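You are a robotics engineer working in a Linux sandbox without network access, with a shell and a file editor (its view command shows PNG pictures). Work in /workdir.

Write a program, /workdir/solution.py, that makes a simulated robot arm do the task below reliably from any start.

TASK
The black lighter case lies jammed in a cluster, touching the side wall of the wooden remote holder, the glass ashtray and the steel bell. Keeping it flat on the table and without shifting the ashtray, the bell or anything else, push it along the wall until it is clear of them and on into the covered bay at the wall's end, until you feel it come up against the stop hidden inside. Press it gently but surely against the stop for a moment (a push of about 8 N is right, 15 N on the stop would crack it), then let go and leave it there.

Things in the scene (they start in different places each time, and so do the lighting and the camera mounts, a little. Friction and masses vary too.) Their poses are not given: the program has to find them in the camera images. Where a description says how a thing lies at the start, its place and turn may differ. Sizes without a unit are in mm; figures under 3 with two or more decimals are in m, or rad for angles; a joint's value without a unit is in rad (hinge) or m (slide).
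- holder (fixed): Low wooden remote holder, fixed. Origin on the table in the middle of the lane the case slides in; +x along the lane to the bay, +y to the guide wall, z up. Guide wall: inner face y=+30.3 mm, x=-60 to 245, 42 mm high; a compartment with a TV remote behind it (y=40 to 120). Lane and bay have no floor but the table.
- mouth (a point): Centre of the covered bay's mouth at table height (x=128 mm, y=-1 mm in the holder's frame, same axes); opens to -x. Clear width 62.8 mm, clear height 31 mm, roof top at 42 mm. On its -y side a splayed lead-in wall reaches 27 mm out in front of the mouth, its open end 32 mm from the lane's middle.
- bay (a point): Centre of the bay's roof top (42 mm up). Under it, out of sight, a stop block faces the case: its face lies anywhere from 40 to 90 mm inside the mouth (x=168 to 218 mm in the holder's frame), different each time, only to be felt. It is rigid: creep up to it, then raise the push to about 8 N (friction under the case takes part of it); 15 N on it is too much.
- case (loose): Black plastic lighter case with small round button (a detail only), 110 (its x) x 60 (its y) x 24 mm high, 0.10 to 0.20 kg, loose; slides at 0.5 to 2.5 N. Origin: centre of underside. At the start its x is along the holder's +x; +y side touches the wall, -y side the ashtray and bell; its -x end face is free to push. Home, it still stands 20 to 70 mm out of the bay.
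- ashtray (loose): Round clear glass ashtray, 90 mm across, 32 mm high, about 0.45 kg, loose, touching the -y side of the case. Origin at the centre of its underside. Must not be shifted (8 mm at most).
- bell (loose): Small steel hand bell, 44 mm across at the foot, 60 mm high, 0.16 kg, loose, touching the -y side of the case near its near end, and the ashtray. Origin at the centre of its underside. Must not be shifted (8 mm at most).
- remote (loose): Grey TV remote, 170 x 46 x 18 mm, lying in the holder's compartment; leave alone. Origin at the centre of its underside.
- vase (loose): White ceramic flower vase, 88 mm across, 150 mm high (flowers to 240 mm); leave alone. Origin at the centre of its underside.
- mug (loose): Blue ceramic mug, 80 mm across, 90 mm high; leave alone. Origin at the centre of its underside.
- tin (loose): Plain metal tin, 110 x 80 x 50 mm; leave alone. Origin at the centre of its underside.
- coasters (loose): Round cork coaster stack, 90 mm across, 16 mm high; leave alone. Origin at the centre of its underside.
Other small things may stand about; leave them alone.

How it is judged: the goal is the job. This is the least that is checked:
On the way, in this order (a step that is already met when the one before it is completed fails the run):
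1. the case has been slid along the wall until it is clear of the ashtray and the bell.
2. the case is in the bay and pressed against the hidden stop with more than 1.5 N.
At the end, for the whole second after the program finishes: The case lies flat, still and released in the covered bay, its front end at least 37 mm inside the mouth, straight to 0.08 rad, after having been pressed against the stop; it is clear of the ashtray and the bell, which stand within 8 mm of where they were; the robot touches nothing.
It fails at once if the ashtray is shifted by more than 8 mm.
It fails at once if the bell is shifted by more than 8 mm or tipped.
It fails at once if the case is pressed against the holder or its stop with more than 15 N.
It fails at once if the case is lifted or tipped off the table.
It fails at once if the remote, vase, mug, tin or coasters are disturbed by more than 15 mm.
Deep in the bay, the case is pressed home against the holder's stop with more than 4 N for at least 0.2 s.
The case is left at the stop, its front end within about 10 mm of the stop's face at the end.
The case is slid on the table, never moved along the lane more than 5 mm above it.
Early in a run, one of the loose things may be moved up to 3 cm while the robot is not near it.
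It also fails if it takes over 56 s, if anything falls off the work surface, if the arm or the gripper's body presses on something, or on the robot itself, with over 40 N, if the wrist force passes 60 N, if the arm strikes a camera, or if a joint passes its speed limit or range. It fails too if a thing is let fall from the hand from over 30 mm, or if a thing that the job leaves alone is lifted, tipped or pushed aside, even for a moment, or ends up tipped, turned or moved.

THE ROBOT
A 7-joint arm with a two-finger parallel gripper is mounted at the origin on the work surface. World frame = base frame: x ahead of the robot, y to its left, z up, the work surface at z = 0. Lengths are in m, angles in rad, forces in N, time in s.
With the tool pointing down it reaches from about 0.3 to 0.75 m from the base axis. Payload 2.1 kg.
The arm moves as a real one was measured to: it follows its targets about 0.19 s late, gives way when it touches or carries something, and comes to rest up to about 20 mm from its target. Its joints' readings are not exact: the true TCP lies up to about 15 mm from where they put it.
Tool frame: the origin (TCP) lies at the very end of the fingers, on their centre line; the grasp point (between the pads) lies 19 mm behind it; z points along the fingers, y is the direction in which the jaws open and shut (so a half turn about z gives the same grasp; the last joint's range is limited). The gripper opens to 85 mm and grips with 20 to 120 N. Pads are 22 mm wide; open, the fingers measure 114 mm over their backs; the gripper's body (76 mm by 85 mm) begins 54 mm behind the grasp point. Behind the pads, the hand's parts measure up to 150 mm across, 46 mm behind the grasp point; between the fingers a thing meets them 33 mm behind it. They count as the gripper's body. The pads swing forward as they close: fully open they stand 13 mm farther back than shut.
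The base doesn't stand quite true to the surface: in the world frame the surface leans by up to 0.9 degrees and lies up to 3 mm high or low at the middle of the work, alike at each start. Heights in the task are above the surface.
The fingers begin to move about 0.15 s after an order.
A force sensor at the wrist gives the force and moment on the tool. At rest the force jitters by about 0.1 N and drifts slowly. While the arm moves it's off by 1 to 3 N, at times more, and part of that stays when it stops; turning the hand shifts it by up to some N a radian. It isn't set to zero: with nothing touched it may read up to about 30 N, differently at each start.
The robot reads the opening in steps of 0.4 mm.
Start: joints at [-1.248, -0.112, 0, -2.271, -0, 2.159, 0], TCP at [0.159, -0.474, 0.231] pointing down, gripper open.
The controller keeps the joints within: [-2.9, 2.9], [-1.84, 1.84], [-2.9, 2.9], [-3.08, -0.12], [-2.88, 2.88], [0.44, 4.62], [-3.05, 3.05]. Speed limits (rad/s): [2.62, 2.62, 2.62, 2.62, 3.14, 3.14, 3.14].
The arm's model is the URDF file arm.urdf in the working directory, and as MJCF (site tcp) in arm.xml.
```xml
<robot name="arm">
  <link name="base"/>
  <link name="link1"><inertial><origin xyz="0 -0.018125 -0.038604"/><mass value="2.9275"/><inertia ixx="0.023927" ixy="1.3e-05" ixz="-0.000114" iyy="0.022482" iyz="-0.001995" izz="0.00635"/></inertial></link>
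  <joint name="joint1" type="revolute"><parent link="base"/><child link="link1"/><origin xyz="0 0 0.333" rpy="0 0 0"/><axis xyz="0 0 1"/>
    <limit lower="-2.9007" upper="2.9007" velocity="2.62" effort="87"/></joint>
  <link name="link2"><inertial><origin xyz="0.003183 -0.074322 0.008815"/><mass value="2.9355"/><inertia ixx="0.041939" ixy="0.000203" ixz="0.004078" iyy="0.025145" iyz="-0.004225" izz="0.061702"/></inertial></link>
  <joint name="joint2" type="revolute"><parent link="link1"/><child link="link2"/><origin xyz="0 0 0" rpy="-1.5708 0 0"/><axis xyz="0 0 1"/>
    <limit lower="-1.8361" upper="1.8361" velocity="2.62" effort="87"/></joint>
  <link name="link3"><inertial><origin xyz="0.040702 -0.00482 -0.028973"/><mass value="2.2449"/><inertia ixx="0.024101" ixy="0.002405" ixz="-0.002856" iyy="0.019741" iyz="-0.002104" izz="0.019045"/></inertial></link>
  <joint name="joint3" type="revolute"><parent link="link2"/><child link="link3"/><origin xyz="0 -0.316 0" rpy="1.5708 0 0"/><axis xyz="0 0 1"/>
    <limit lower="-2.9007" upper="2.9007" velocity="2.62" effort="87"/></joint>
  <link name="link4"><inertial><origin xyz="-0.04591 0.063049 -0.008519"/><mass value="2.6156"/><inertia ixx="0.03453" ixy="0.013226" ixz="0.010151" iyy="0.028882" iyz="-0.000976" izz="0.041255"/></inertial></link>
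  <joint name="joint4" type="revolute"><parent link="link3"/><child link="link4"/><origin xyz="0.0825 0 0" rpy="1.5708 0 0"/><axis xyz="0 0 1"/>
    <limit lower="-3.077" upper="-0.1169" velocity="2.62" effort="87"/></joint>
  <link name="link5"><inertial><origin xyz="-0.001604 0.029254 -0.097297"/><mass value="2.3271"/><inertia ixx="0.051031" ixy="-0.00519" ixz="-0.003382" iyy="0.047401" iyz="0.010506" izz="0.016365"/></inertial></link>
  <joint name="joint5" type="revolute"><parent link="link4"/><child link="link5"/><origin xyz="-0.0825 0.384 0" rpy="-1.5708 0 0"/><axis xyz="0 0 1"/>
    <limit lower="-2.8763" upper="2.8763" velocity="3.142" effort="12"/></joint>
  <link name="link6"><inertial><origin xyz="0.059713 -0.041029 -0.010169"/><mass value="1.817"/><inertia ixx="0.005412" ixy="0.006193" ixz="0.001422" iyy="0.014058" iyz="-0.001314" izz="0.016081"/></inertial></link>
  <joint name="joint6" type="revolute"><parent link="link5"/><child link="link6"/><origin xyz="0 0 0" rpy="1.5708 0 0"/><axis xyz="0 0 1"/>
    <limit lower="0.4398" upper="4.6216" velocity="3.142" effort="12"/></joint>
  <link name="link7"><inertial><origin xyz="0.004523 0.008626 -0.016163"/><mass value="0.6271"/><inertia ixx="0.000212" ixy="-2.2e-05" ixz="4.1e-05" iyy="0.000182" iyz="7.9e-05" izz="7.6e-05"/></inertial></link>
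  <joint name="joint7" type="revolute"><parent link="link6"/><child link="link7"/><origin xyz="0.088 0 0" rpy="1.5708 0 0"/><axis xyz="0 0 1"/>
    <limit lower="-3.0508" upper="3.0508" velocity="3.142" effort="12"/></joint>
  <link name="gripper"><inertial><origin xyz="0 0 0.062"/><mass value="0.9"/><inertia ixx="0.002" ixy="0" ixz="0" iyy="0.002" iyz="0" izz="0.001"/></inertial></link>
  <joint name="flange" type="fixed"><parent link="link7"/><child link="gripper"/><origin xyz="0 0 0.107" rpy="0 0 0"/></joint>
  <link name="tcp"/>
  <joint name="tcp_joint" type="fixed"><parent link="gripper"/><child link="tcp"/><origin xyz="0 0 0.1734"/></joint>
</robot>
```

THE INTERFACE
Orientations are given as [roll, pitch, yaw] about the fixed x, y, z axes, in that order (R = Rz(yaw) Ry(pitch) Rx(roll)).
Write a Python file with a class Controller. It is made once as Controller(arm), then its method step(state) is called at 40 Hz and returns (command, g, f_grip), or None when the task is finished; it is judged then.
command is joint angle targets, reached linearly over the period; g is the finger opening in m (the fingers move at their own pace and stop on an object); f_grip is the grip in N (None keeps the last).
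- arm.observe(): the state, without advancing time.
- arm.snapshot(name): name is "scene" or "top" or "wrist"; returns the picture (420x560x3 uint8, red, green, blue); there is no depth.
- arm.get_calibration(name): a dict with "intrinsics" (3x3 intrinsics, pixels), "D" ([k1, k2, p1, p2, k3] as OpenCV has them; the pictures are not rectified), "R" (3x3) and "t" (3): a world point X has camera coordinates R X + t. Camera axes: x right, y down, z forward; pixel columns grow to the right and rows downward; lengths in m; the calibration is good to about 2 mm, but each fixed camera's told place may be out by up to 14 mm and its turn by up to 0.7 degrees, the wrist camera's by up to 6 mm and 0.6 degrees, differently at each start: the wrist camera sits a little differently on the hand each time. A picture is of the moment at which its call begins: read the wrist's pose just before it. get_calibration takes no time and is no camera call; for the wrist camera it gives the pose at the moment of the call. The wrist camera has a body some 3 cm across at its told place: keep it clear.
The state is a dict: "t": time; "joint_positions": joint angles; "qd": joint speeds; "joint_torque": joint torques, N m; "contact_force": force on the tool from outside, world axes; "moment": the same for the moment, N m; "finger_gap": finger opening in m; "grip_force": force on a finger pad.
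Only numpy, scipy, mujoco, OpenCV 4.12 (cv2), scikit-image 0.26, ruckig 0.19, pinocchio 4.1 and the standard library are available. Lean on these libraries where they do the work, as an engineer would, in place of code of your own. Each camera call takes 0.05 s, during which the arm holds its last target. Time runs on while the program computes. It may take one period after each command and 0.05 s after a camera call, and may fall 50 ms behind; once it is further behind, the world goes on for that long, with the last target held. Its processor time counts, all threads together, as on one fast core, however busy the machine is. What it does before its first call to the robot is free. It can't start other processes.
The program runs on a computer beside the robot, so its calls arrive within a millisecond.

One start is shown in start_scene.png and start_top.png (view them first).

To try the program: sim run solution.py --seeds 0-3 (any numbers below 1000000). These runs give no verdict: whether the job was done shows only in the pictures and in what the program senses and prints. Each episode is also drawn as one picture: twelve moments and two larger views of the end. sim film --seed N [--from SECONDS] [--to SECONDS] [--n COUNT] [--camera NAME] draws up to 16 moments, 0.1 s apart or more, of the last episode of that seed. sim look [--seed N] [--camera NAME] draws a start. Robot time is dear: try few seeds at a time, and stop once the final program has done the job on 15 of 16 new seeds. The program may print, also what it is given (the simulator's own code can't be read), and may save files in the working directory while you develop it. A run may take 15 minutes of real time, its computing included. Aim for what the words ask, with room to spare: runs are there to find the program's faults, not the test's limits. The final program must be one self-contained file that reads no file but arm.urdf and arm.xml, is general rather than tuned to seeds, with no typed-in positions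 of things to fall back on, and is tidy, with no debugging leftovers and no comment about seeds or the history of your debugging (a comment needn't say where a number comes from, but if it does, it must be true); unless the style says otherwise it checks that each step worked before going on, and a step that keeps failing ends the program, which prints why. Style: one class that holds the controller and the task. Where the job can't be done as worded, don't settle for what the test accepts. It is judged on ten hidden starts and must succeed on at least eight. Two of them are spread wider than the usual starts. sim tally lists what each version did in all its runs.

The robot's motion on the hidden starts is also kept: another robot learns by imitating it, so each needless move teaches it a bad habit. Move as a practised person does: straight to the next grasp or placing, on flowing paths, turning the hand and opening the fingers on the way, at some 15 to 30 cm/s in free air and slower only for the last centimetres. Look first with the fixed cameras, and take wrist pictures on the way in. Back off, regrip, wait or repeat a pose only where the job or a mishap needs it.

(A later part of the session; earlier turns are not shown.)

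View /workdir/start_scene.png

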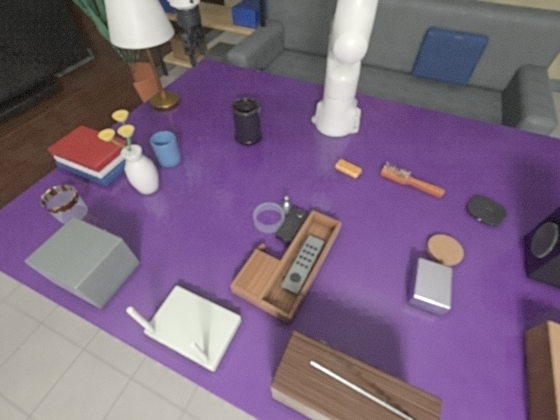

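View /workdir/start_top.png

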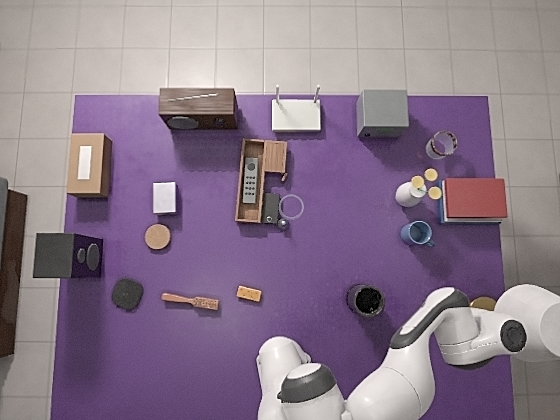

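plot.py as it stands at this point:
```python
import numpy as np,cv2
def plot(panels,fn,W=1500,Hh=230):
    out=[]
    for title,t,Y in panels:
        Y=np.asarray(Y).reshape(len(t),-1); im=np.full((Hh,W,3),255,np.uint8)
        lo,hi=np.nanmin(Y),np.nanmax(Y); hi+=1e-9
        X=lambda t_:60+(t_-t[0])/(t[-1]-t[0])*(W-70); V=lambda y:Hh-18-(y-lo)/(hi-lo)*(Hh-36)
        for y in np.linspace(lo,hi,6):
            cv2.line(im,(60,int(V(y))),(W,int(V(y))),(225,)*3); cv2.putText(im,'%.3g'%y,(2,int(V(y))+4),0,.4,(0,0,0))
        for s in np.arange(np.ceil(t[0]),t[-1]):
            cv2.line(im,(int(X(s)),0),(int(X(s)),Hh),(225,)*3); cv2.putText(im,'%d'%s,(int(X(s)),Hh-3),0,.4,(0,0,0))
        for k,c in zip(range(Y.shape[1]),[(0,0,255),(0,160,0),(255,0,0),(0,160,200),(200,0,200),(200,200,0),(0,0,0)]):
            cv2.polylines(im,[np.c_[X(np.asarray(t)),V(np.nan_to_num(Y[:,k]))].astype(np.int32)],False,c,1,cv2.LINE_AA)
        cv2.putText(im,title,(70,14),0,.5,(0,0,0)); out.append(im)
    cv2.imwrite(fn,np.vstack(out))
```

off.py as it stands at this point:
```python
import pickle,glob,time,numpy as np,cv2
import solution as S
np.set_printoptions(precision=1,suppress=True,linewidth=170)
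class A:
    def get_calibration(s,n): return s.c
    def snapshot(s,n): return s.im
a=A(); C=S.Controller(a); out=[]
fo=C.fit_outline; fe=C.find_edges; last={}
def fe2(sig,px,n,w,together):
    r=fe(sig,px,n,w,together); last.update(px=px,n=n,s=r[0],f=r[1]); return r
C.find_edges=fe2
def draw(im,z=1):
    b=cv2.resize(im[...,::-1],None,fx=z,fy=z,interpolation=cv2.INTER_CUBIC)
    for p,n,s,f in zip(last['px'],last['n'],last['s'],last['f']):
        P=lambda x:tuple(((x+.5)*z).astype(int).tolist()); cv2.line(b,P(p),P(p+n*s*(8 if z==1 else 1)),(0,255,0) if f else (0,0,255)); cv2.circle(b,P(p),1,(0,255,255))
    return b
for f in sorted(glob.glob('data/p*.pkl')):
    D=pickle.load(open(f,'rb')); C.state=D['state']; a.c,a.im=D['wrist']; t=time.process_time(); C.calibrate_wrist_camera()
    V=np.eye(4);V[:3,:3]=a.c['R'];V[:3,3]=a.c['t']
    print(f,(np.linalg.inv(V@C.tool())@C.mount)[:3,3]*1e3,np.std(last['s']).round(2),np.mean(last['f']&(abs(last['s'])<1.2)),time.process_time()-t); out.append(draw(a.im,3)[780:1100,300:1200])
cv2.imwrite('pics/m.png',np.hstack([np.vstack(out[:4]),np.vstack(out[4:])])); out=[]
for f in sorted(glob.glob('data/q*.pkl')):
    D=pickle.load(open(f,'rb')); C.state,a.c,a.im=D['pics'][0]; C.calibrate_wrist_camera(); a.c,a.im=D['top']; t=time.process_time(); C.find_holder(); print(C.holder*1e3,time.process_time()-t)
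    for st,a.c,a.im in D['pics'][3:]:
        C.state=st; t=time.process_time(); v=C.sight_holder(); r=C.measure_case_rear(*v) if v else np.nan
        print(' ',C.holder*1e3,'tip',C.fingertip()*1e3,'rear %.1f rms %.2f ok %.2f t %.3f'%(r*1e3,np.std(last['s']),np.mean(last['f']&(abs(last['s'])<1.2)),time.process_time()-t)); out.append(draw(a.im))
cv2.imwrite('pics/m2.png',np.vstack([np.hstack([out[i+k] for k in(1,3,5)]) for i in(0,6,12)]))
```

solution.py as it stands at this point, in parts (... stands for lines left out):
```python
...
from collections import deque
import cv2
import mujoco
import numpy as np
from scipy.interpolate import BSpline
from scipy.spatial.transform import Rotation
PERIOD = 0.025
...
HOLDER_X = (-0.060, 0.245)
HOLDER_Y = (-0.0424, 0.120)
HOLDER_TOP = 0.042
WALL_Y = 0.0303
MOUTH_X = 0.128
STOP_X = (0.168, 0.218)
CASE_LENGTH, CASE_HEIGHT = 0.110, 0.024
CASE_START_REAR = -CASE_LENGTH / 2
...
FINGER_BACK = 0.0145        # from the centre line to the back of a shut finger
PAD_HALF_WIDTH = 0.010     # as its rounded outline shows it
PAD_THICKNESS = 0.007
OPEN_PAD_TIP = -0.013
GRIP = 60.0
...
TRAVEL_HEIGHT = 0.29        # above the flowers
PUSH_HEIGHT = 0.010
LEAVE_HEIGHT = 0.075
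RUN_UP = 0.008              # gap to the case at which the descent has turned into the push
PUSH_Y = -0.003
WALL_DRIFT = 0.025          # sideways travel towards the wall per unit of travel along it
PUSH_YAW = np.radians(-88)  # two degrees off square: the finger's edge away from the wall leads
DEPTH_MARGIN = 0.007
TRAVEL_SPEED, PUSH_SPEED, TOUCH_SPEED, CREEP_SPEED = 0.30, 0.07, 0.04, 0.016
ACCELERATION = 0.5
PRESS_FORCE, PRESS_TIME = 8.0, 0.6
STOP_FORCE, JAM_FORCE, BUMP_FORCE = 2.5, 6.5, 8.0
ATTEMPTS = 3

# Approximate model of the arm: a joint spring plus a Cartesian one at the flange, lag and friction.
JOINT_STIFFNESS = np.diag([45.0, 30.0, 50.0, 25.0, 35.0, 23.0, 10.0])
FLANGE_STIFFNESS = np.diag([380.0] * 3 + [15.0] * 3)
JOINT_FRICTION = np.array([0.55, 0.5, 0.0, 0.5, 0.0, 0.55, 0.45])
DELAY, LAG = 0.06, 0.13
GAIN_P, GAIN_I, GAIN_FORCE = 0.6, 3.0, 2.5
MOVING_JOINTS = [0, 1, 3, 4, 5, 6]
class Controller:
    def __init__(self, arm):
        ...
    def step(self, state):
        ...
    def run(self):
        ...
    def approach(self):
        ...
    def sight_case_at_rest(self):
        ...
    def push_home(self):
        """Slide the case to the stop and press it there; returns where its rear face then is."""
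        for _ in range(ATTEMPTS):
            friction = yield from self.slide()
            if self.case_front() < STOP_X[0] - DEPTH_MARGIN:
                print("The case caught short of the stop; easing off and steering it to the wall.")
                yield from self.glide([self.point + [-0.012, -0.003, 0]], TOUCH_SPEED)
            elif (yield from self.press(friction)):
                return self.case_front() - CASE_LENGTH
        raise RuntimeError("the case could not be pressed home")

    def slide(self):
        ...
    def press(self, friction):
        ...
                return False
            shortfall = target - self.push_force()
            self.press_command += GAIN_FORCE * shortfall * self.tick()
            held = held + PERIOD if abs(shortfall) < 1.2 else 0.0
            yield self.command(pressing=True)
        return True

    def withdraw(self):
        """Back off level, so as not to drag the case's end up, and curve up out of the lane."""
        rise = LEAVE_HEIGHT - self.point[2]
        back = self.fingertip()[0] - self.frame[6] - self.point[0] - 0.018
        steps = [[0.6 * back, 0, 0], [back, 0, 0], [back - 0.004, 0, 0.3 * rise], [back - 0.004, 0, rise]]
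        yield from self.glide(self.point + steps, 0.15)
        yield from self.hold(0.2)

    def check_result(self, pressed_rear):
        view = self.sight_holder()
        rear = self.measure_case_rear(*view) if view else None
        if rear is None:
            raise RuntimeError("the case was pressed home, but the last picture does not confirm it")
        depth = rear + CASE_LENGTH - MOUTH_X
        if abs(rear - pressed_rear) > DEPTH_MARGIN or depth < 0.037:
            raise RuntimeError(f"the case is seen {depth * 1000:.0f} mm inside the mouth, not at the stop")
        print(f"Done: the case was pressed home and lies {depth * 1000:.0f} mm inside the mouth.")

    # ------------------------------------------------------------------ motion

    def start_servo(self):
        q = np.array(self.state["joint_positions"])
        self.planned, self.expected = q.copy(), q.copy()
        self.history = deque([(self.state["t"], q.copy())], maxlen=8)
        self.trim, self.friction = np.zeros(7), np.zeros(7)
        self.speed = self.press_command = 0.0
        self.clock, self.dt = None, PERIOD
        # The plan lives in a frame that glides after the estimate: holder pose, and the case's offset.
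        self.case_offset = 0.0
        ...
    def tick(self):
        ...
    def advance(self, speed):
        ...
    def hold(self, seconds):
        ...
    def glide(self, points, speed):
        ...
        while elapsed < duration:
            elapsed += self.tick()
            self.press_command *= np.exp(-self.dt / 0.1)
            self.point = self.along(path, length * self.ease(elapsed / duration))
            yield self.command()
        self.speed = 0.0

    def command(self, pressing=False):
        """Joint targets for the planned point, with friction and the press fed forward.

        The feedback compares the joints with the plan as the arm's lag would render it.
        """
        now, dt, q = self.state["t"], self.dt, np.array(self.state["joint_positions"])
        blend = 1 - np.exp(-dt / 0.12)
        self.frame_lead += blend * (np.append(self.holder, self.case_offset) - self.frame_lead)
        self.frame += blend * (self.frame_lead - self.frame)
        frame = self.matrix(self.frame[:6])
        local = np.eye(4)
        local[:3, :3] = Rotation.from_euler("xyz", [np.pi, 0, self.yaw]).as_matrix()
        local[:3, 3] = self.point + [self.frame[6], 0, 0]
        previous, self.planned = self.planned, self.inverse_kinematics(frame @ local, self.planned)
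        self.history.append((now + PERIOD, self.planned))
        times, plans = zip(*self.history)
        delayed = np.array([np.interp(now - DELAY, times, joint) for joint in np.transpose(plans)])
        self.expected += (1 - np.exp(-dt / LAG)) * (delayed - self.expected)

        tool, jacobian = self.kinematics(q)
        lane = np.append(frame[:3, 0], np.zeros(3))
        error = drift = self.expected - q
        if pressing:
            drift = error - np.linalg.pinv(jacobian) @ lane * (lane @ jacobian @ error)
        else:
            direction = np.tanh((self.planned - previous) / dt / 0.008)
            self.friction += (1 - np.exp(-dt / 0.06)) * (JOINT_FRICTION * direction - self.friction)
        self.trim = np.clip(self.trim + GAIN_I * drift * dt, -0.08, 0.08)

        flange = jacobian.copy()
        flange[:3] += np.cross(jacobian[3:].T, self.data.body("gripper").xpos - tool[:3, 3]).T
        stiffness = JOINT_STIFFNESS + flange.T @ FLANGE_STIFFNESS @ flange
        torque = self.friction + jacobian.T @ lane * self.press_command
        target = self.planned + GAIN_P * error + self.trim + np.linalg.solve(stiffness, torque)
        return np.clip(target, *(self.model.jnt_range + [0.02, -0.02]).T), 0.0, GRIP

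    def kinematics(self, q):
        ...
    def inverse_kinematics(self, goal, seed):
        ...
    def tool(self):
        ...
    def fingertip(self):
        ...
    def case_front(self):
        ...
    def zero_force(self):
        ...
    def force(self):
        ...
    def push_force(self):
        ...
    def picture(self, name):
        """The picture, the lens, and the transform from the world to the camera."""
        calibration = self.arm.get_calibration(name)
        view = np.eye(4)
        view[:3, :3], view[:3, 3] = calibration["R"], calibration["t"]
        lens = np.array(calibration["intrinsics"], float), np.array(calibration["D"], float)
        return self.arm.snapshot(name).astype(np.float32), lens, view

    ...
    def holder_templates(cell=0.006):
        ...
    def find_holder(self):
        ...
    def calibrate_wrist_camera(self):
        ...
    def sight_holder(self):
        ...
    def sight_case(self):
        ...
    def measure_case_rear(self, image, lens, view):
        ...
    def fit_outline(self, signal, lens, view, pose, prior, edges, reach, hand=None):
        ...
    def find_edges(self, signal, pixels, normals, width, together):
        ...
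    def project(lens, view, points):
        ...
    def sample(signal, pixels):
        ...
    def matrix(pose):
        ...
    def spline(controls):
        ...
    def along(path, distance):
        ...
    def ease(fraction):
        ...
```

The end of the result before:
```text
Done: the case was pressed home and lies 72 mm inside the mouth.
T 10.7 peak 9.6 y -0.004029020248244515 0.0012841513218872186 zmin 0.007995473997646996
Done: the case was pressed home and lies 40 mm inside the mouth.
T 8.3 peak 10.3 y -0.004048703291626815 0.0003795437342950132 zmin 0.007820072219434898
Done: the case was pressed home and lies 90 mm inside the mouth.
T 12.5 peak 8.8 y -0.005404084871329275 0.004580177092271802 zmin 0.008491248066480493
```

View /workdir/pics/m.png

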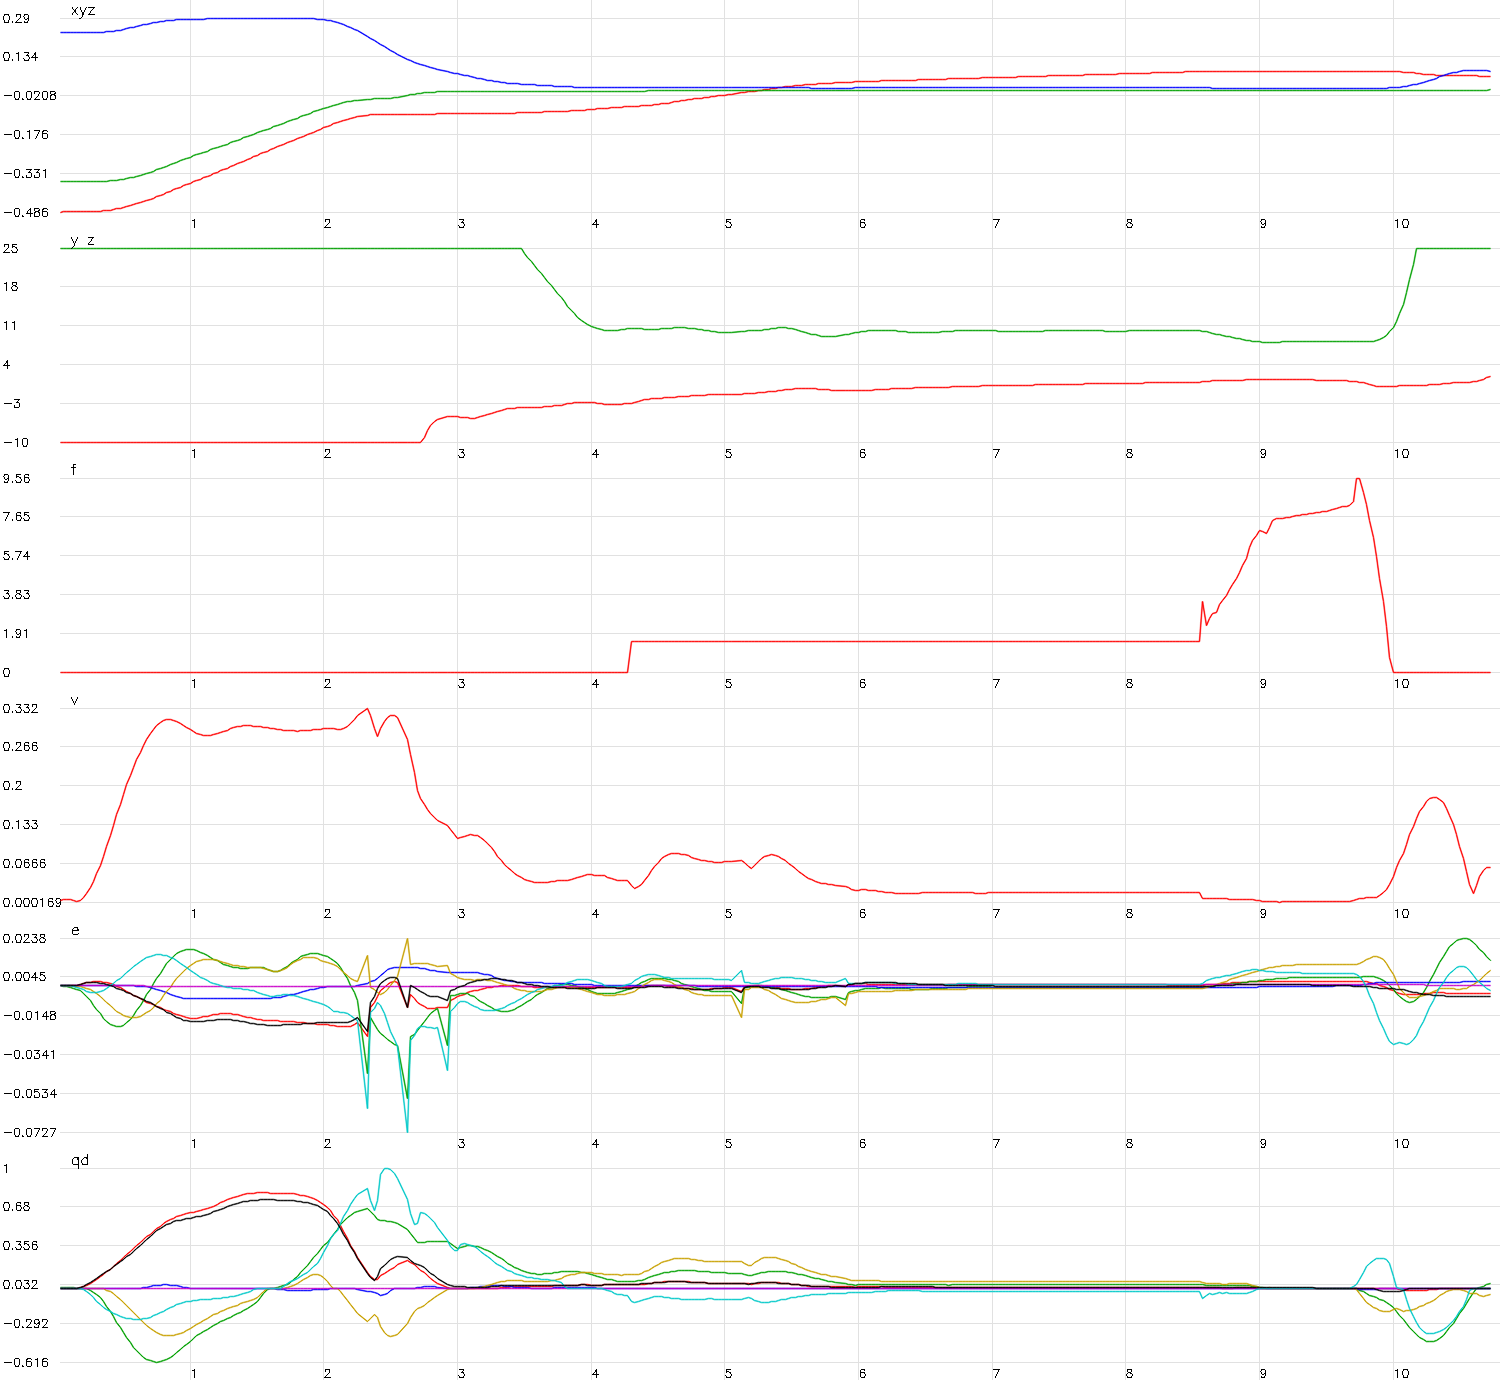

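```bash
cd /workdir; python - <<'E'
s=open('solution.py').read()
a=s.index("    def withdraw"); b=s.index("    def check_result")
s=s[:a]+'''    def withdraw(self):
        """Back off level until the fingers are free, so as not to drag the case's end up, then rise."""
        yield from self.back_off()
        start = self.point.copy()
        top = np.array([start[0] - 0.012, start[1], LEAVE_HEIGHT])
        path = self.spline([start, [top[0], start[1], start[2]], top])
        done, length = 0.0, path[0][-1]
        while done < length:
            done += self.advance(min(LEAVE_SPEED, CREEP_SPEED + 4.0 * (length - done)))
            self.point = self.along(path, done)
            yield self.command()
        yield from self.hold(0.3)

    def back_off(self):
        """Let the press fade and move straight back until the fingers have left the case."""
        free, limit = self.fingertip()[0] - 0.002, self.point[0] - 0.035
        self.speed = 0.0
        while self.fingertip()[0] > free and self.point[0] > limit:
            self.point[0] -= self.advance(RELEASE_SPEED)
            self.press_command *= np.exp(-self.dt / 0.12)
            yield self.command()
        self.press_command = 0.0

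'''+s[b:]
a=s.index("    def glide"); b=s.index("    def command")
s=s[:a]+s[b:]
s=s.replace('''                yield from self.glide([self.point + [-0.012, -0.003, 0]], TOUCH_SPEED)
''','''                yield from self.back_off()
                yield from self.hold(0.2)
                self.point[1] -= 0.004
                yield from self.hold(0.3)
''')
s=s.replace("ACCELERATION = 0.5","RELEASE_SPEED, LEAVE_SPEED = 0.025, 0.15\nACCELERATION = 0.5")
s=s.replace("        return self.arm.snapshot(name).astype(np.float32), lens, view","        image = self.arm.snapshot(name).astype(np.float32)\n        self.state = self.arm.observe()\n        return image, lens, view")
open('solution.py','w').write(s)
E
sed -i 's/    def snapshot(s,n): return s.im/&\n    def observe(s): return C.state/' off.py
cat > wrap.txt <<'E'

import pickle
Base=Controller
class Controller(Base):
    def __init__(s,arm):
        super().__init__(arm); s.L=[]; s.P=[]; s.first=None
    def sight_holder(s):
        t=s.state['t']; tip=s.fingertip(); v=super().sight_holder()
        print('  t %.2f'%t,'tip',(tip*1e3).round(1),'holder',(s.holder*1e3).round(1),'rear',v and s.measure_case_rear(*v))
        if v: s.P.append((t,v[0].astype(np.uint8),v[1],v[2]))
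        return v
    def step(s,state):
        if s.first is None: s.first=(s.arm.get_calibration('scene'),s.arm.snapshot('scene')); state=s.arm.observe()
        o=super().step(state)
        if o is None:
            last=s.arm.snapshot('scene'); k=int(abs(s.first[0]['t'][0])*1e6); print('  log',k)
            pickle.dump(dict(L=s.L,P=s.P,first=s.first,last=last),open(f'data/r{k}.pkl','wb'))
        else:
            T=np.linalg.inv(s.matrix(s.holder))@s.tool()
            s.L.append(dict(t=s.state['t'],tip=T[:3,3],rot=Rotation.from_matrix(T[:3,:3]@Rotation.from_euler('xyz',[np.pi,0,PUSH_YAW]).as_matrix().T).as_rotvec(),F=(s.forces[-1]-s.force_zero)@s.matrix(s.holder)[:3,:3],e=s.expected-s.state['joint_positions'],qd=s.state['qd'],c=o[0],pc=s.press_command,w=s.tool()[:3,3]))
        return o
E
cat > show.py <<'E'
import pickle,sys,numpy as np,cv2
from plot import plot
import solution as S
P=[];I=[]
for k in sys.argv[1:]:
    D=pickle.load(open(f'data/r{k}.pkl','rb')); g=lambda n:np.array([l[n] for l in D['L']]); t=g('t')
    v=np.linalg.norm(np.gradient(g('w'),t,axis=0),axis=1)
    P+=[(k+' y z',t,np.clip(g('tip')[:,1:]*1e3,-10,20)),('F',t,np.clip(g('F'),-14,6)),('rot',t,np.clip(g('rot')*1e3,-40,40)),('v x',t,np.c_[v,np.clip(g('tip')[:,0],-.1,1)])]
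    I.append(np.hstack([p[1][...,::-1] for p in [D['P'][i] for i in(2,-3,-2,-1)]]))
plot(P,'pics/m.png',Hh=220 if len(P)<9 else 160); cv2.imwrite('pics/m2.png',np.vstack(I))
E
python sur.py; cat solution.py wrap.txt > dev.py; sim run dev.py --seeds 0-1
```

```text
Done: the case was pressed home and lies 72 mm inside the mouth.
T 11.7 peak 9.7 y -0.004029020248244515 0.0012843506558474337 zmin 0.00799468793964983
Done: the case was pressed home and lies 40 mm inside the mouth.
T 9.4 peak 10.1 y -0.004048703291626815 0.0003795437342950132 zmin 0.007917451222445054
Done: the case was pressed home and lies 90 mm inside the mouth.
T 13.4 peak 9.1 y -0.005404084871329275 0.003560789539020991 zmin 0.008491445643886762
seed 0: ran (13.45 s)
  peaks (forces smoothed over 0.04 s; joint_speed as a share of its limit): {'wrist_N': 13.07, 'joint_speed': 0.43}
  printed:
      t 2.12 tip [-107.3   -9.3  235.3] holder [ 469.3 -152.4    3.9   -4.1   -9.8 -326.4] rear -0.04658100724047899
      t 2.40 tip [-99.3  -1.2 143.5] holder [ 470.1 -149.7    2.3   -7.3  -12.6 -324.5] rear -0.04570214464466979
      t 2.70 tip [-89.8  -4.4  84.6] holder [ 470.5 -148.3    1.4   -8.5  -14.  -323. ] rear -0.0455104331868022
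      t 4.83 tip [-14.4  -2.3  10.1] holder [ 470.8 -148.9    1.4   -7.6  -15.3 -323.3] rear -0.029999999999999916
      t 5.60 tip [30.5 -1.2  9.4] holder [ 470.5 -149.8    2.    -7.1  -16.7 -323.9] rear 0.015000000000000124
      t 12.05 tip [56.1  1.6 74.6] holder [ 469.9 -152.7    1.5  -14.7  -21.  -322.6] rear 0.10155157081419064
    Done: the case was pressed home and lies 84 mm inside the mouth.
      log 177124
seed 1: ran (12.15 s, 0.05 s of it while the program computed)
  peaks (forces smoothed over 0.04 s; joint_speed as a share of its limit): {'wrist_N': 12.64, 'joint_speed': 0.35}
  printed:
      t 2.50 tip [-109.1   -9.9  233.9] holder [504.9  29.7   2.7  -3.7 -13.6 324.9] rear -0.05831355217902177
      t 2.77 tip [-108.8   12.7  144.7] holder [506.2  32.9   1.5  -7.5 -18.5 326.7] rear -0.059179677817568624
      t 3.10 tip [-104.9   -2.8   81.2] holder [ 5.067e+02  3.480e+01  4.000e-01 -9.400e+00 -2.100e+01  3.285e+02] rear -0.059846457200943046
      t 5.42 tip [-14.3  -2.   10.1] holder [506.8  34.2   0.9 -11.4 -18.9 329.4] rear -0.029999999999999916
      t 6.17 tip [30.1 -0.2  9.5] holder [507.1  33.3   1.5 -11.1 -19.2 329.2] rear 0.014500000000000124
      t 10.75 tip [25.1  0.8 74.9] holder [502.4  29.3   0.8 -19.8 -25.9 330. ] rear 0.07738253624361083
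    Stopped: the case is seen 59 mm inside the mouth, not at the stop
      log 142670
seed 0 drawn, picture: /workdir/pics/film_13_0.png
seed 1 drawn, picture: /workdir/pics/film_13_1.png
2 run
```

```bash
cd /workdir; python show.py 177124 142670
```

View /workdir/pics/m.png

View /workdir/pics/m2.png

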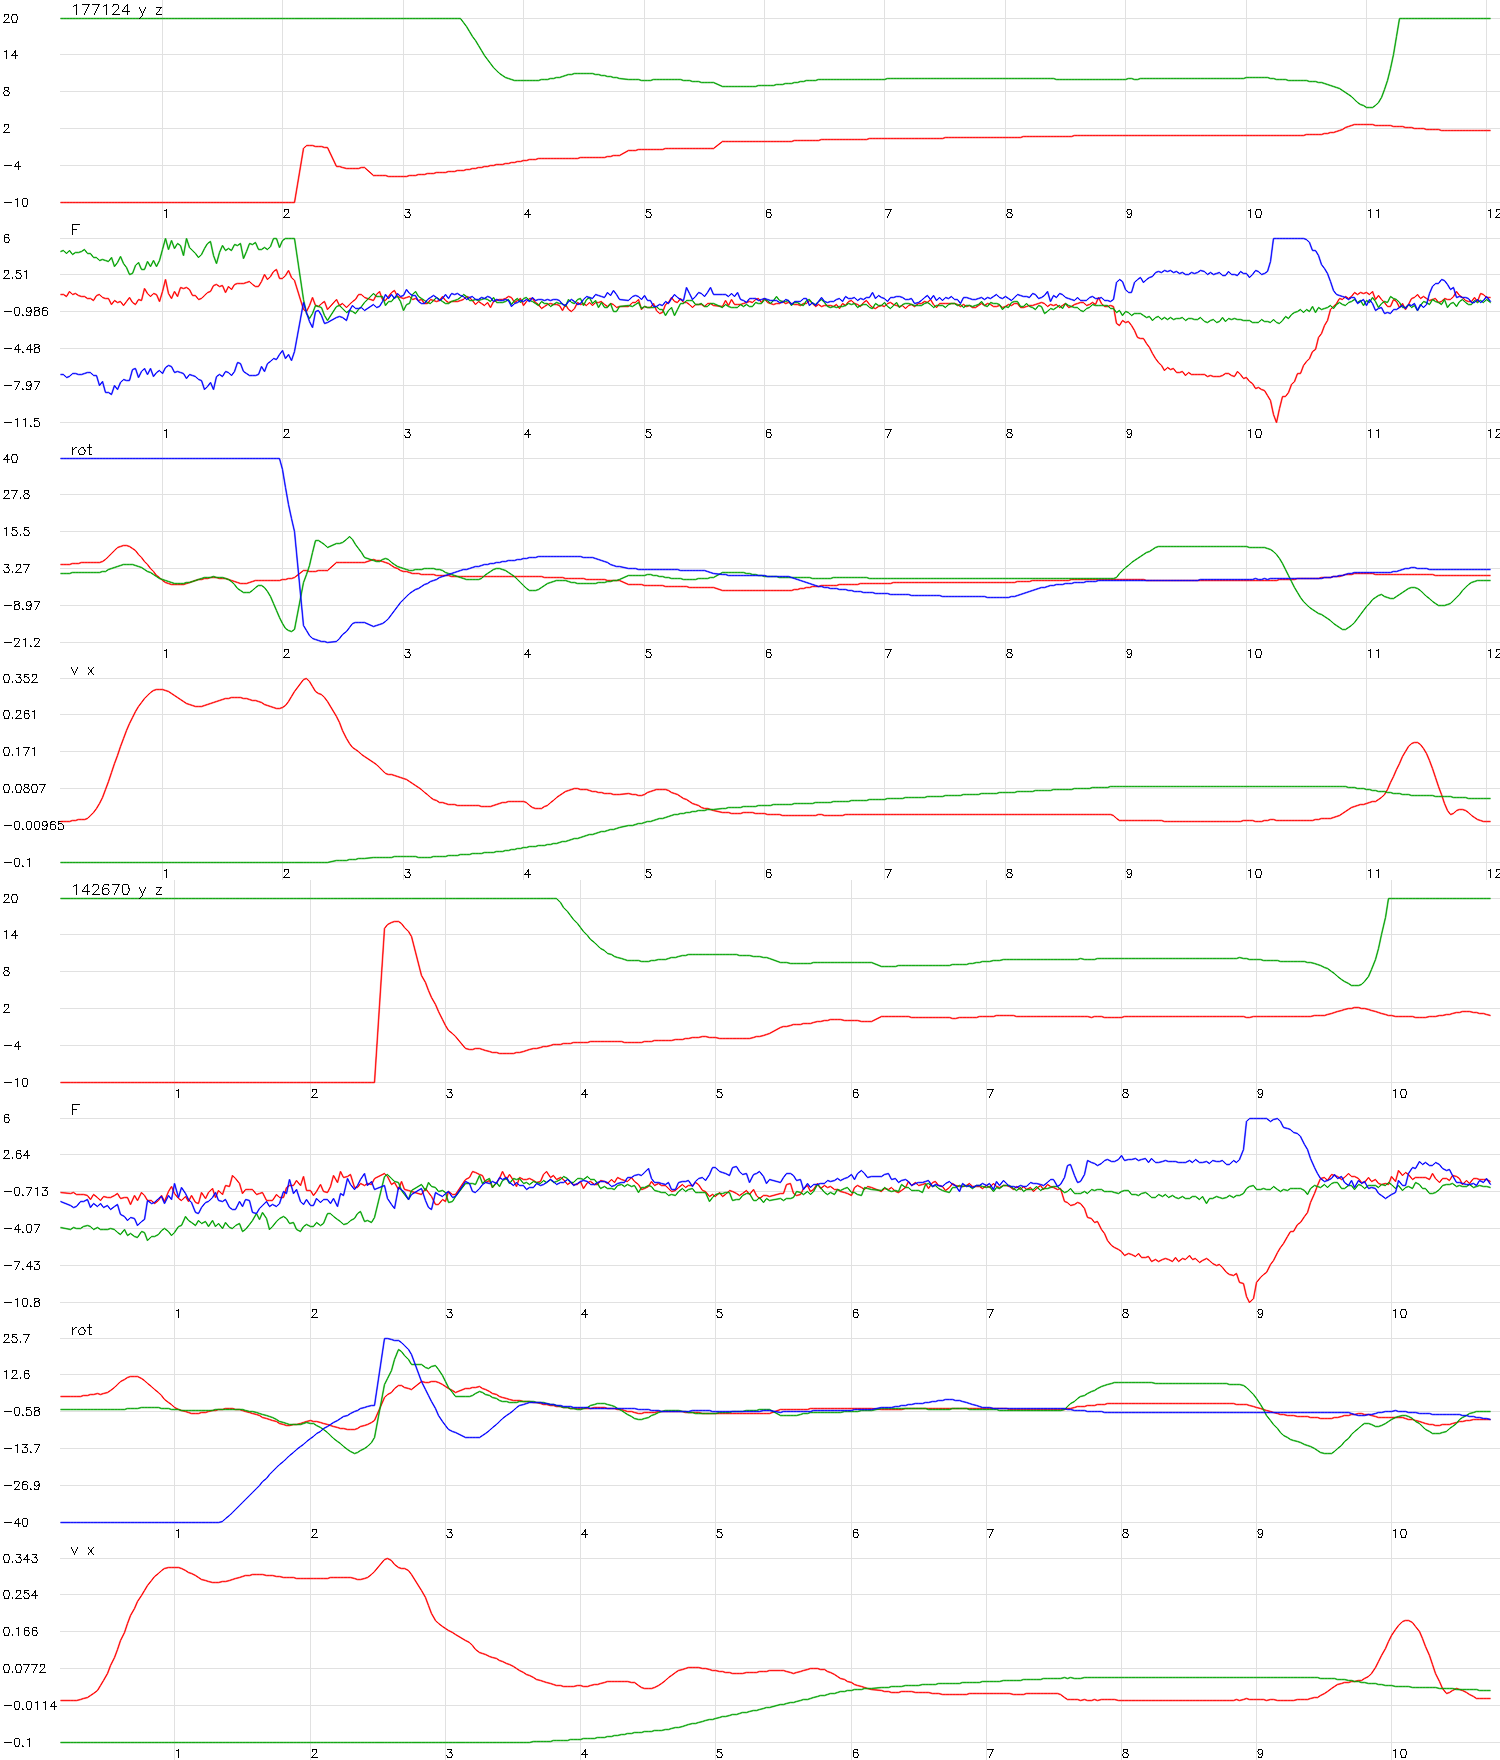

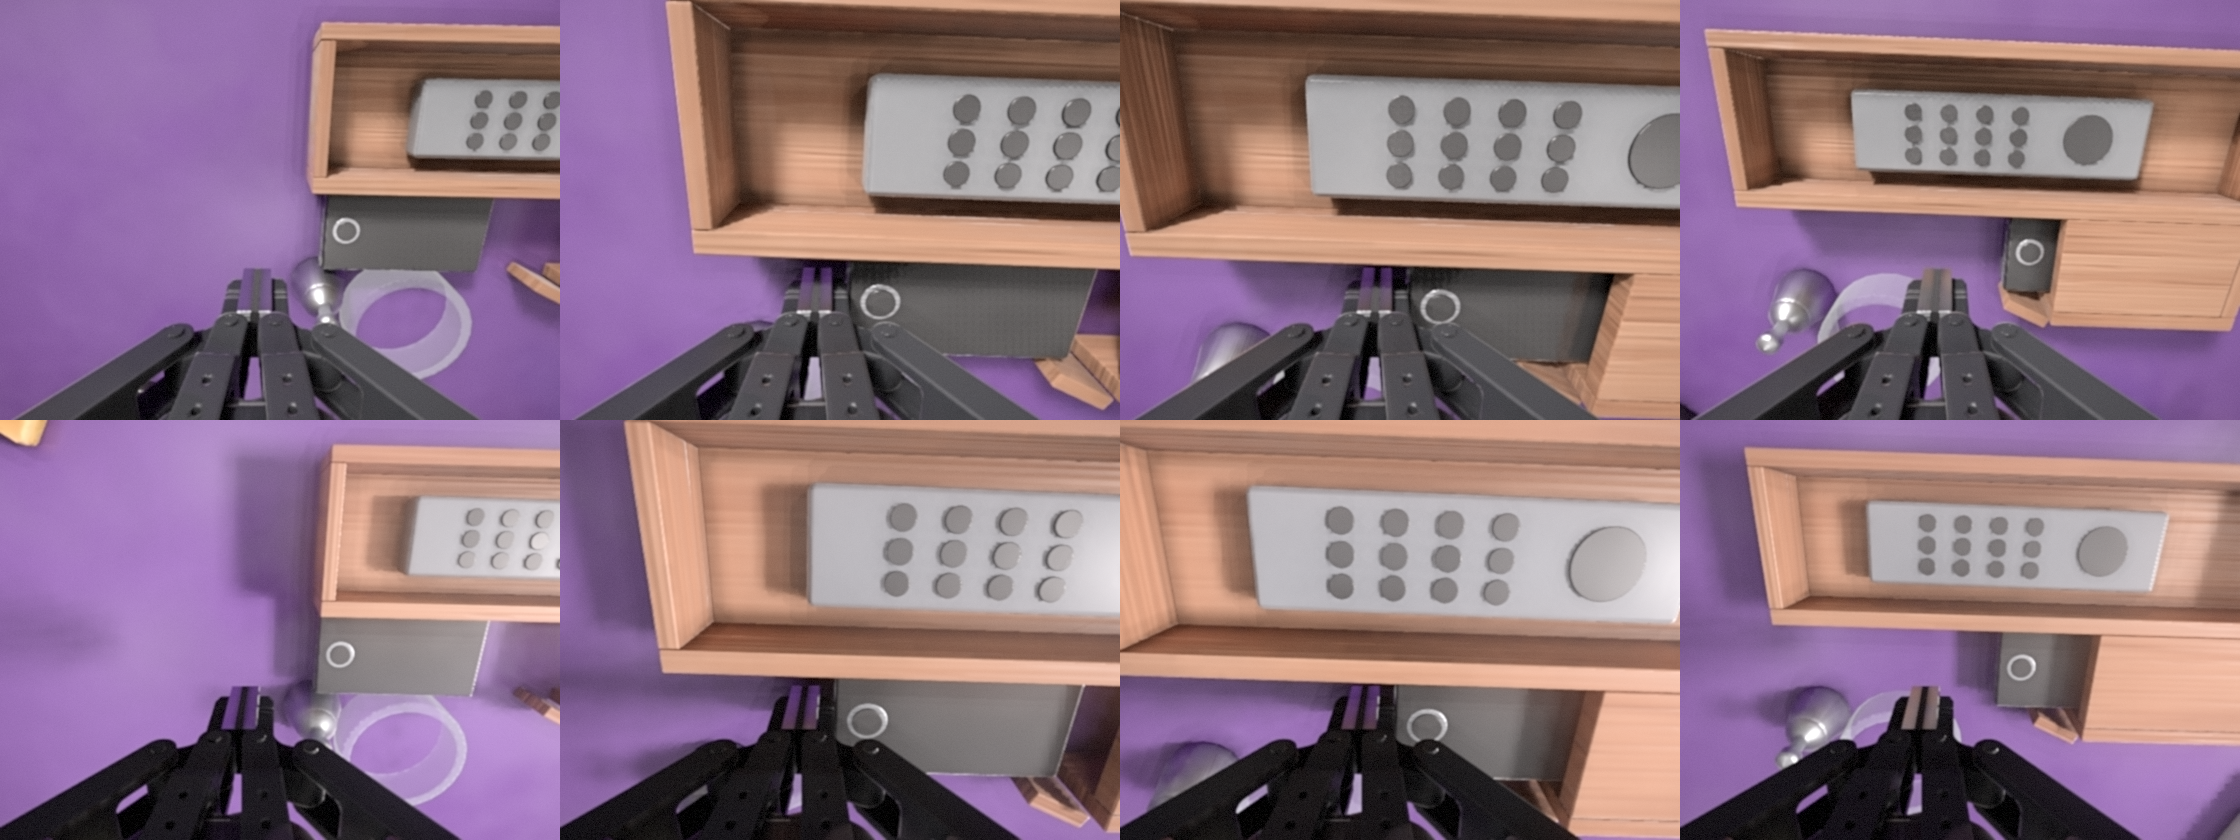

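```bash
cd /workdir; cat > rect.py <<'E'
import pickle,sys,numpy as np,cv2
import solution as S
C=S.Controller; out=[]
for k in sys.argv[1:]:
    D=pickle.load(open(f'data/r{k}.pkl','rb')); col=[]
    for t,im,lens,V in D['P'][2:]:
        gx,gy=np.meshgrid(np.arange(-.1,.26,.0004),np.arange(.06,-.08,-.0004)); z=np.where(gy>.0303,.042,.024)
        r=C.sample(im,C.project(lens,V,np.dstack([gx,gy,z])))[...,::-1].copy()
        for x in np.arange(-.1,.26,.02): r[60:90,int(round((x+.1)/.0004))]=(0,255,0)
        r[[75,225],::4]=(0,255,255)
        tip=[l for l in D['L'] if l['t']<=t+.001][-1]['tip']; r[100:200,int((tip[0]+.1+.0145)/.0004)]=(0,0,255);r[100:200,int((tip[0]+.1+.1245)/.0004)]=(0,0,255)
        col.append(r)
    print(max(l['tip'][0] for l in D['L']))
    out.append(np.vstack(col))
cv2.imwrite('pics/m.png',np.hstack(out))
E
python rect.py 177124 142670
```

View /workdir/pics/m.png

```text
0.0855963517227098
0.05465259288786295
```

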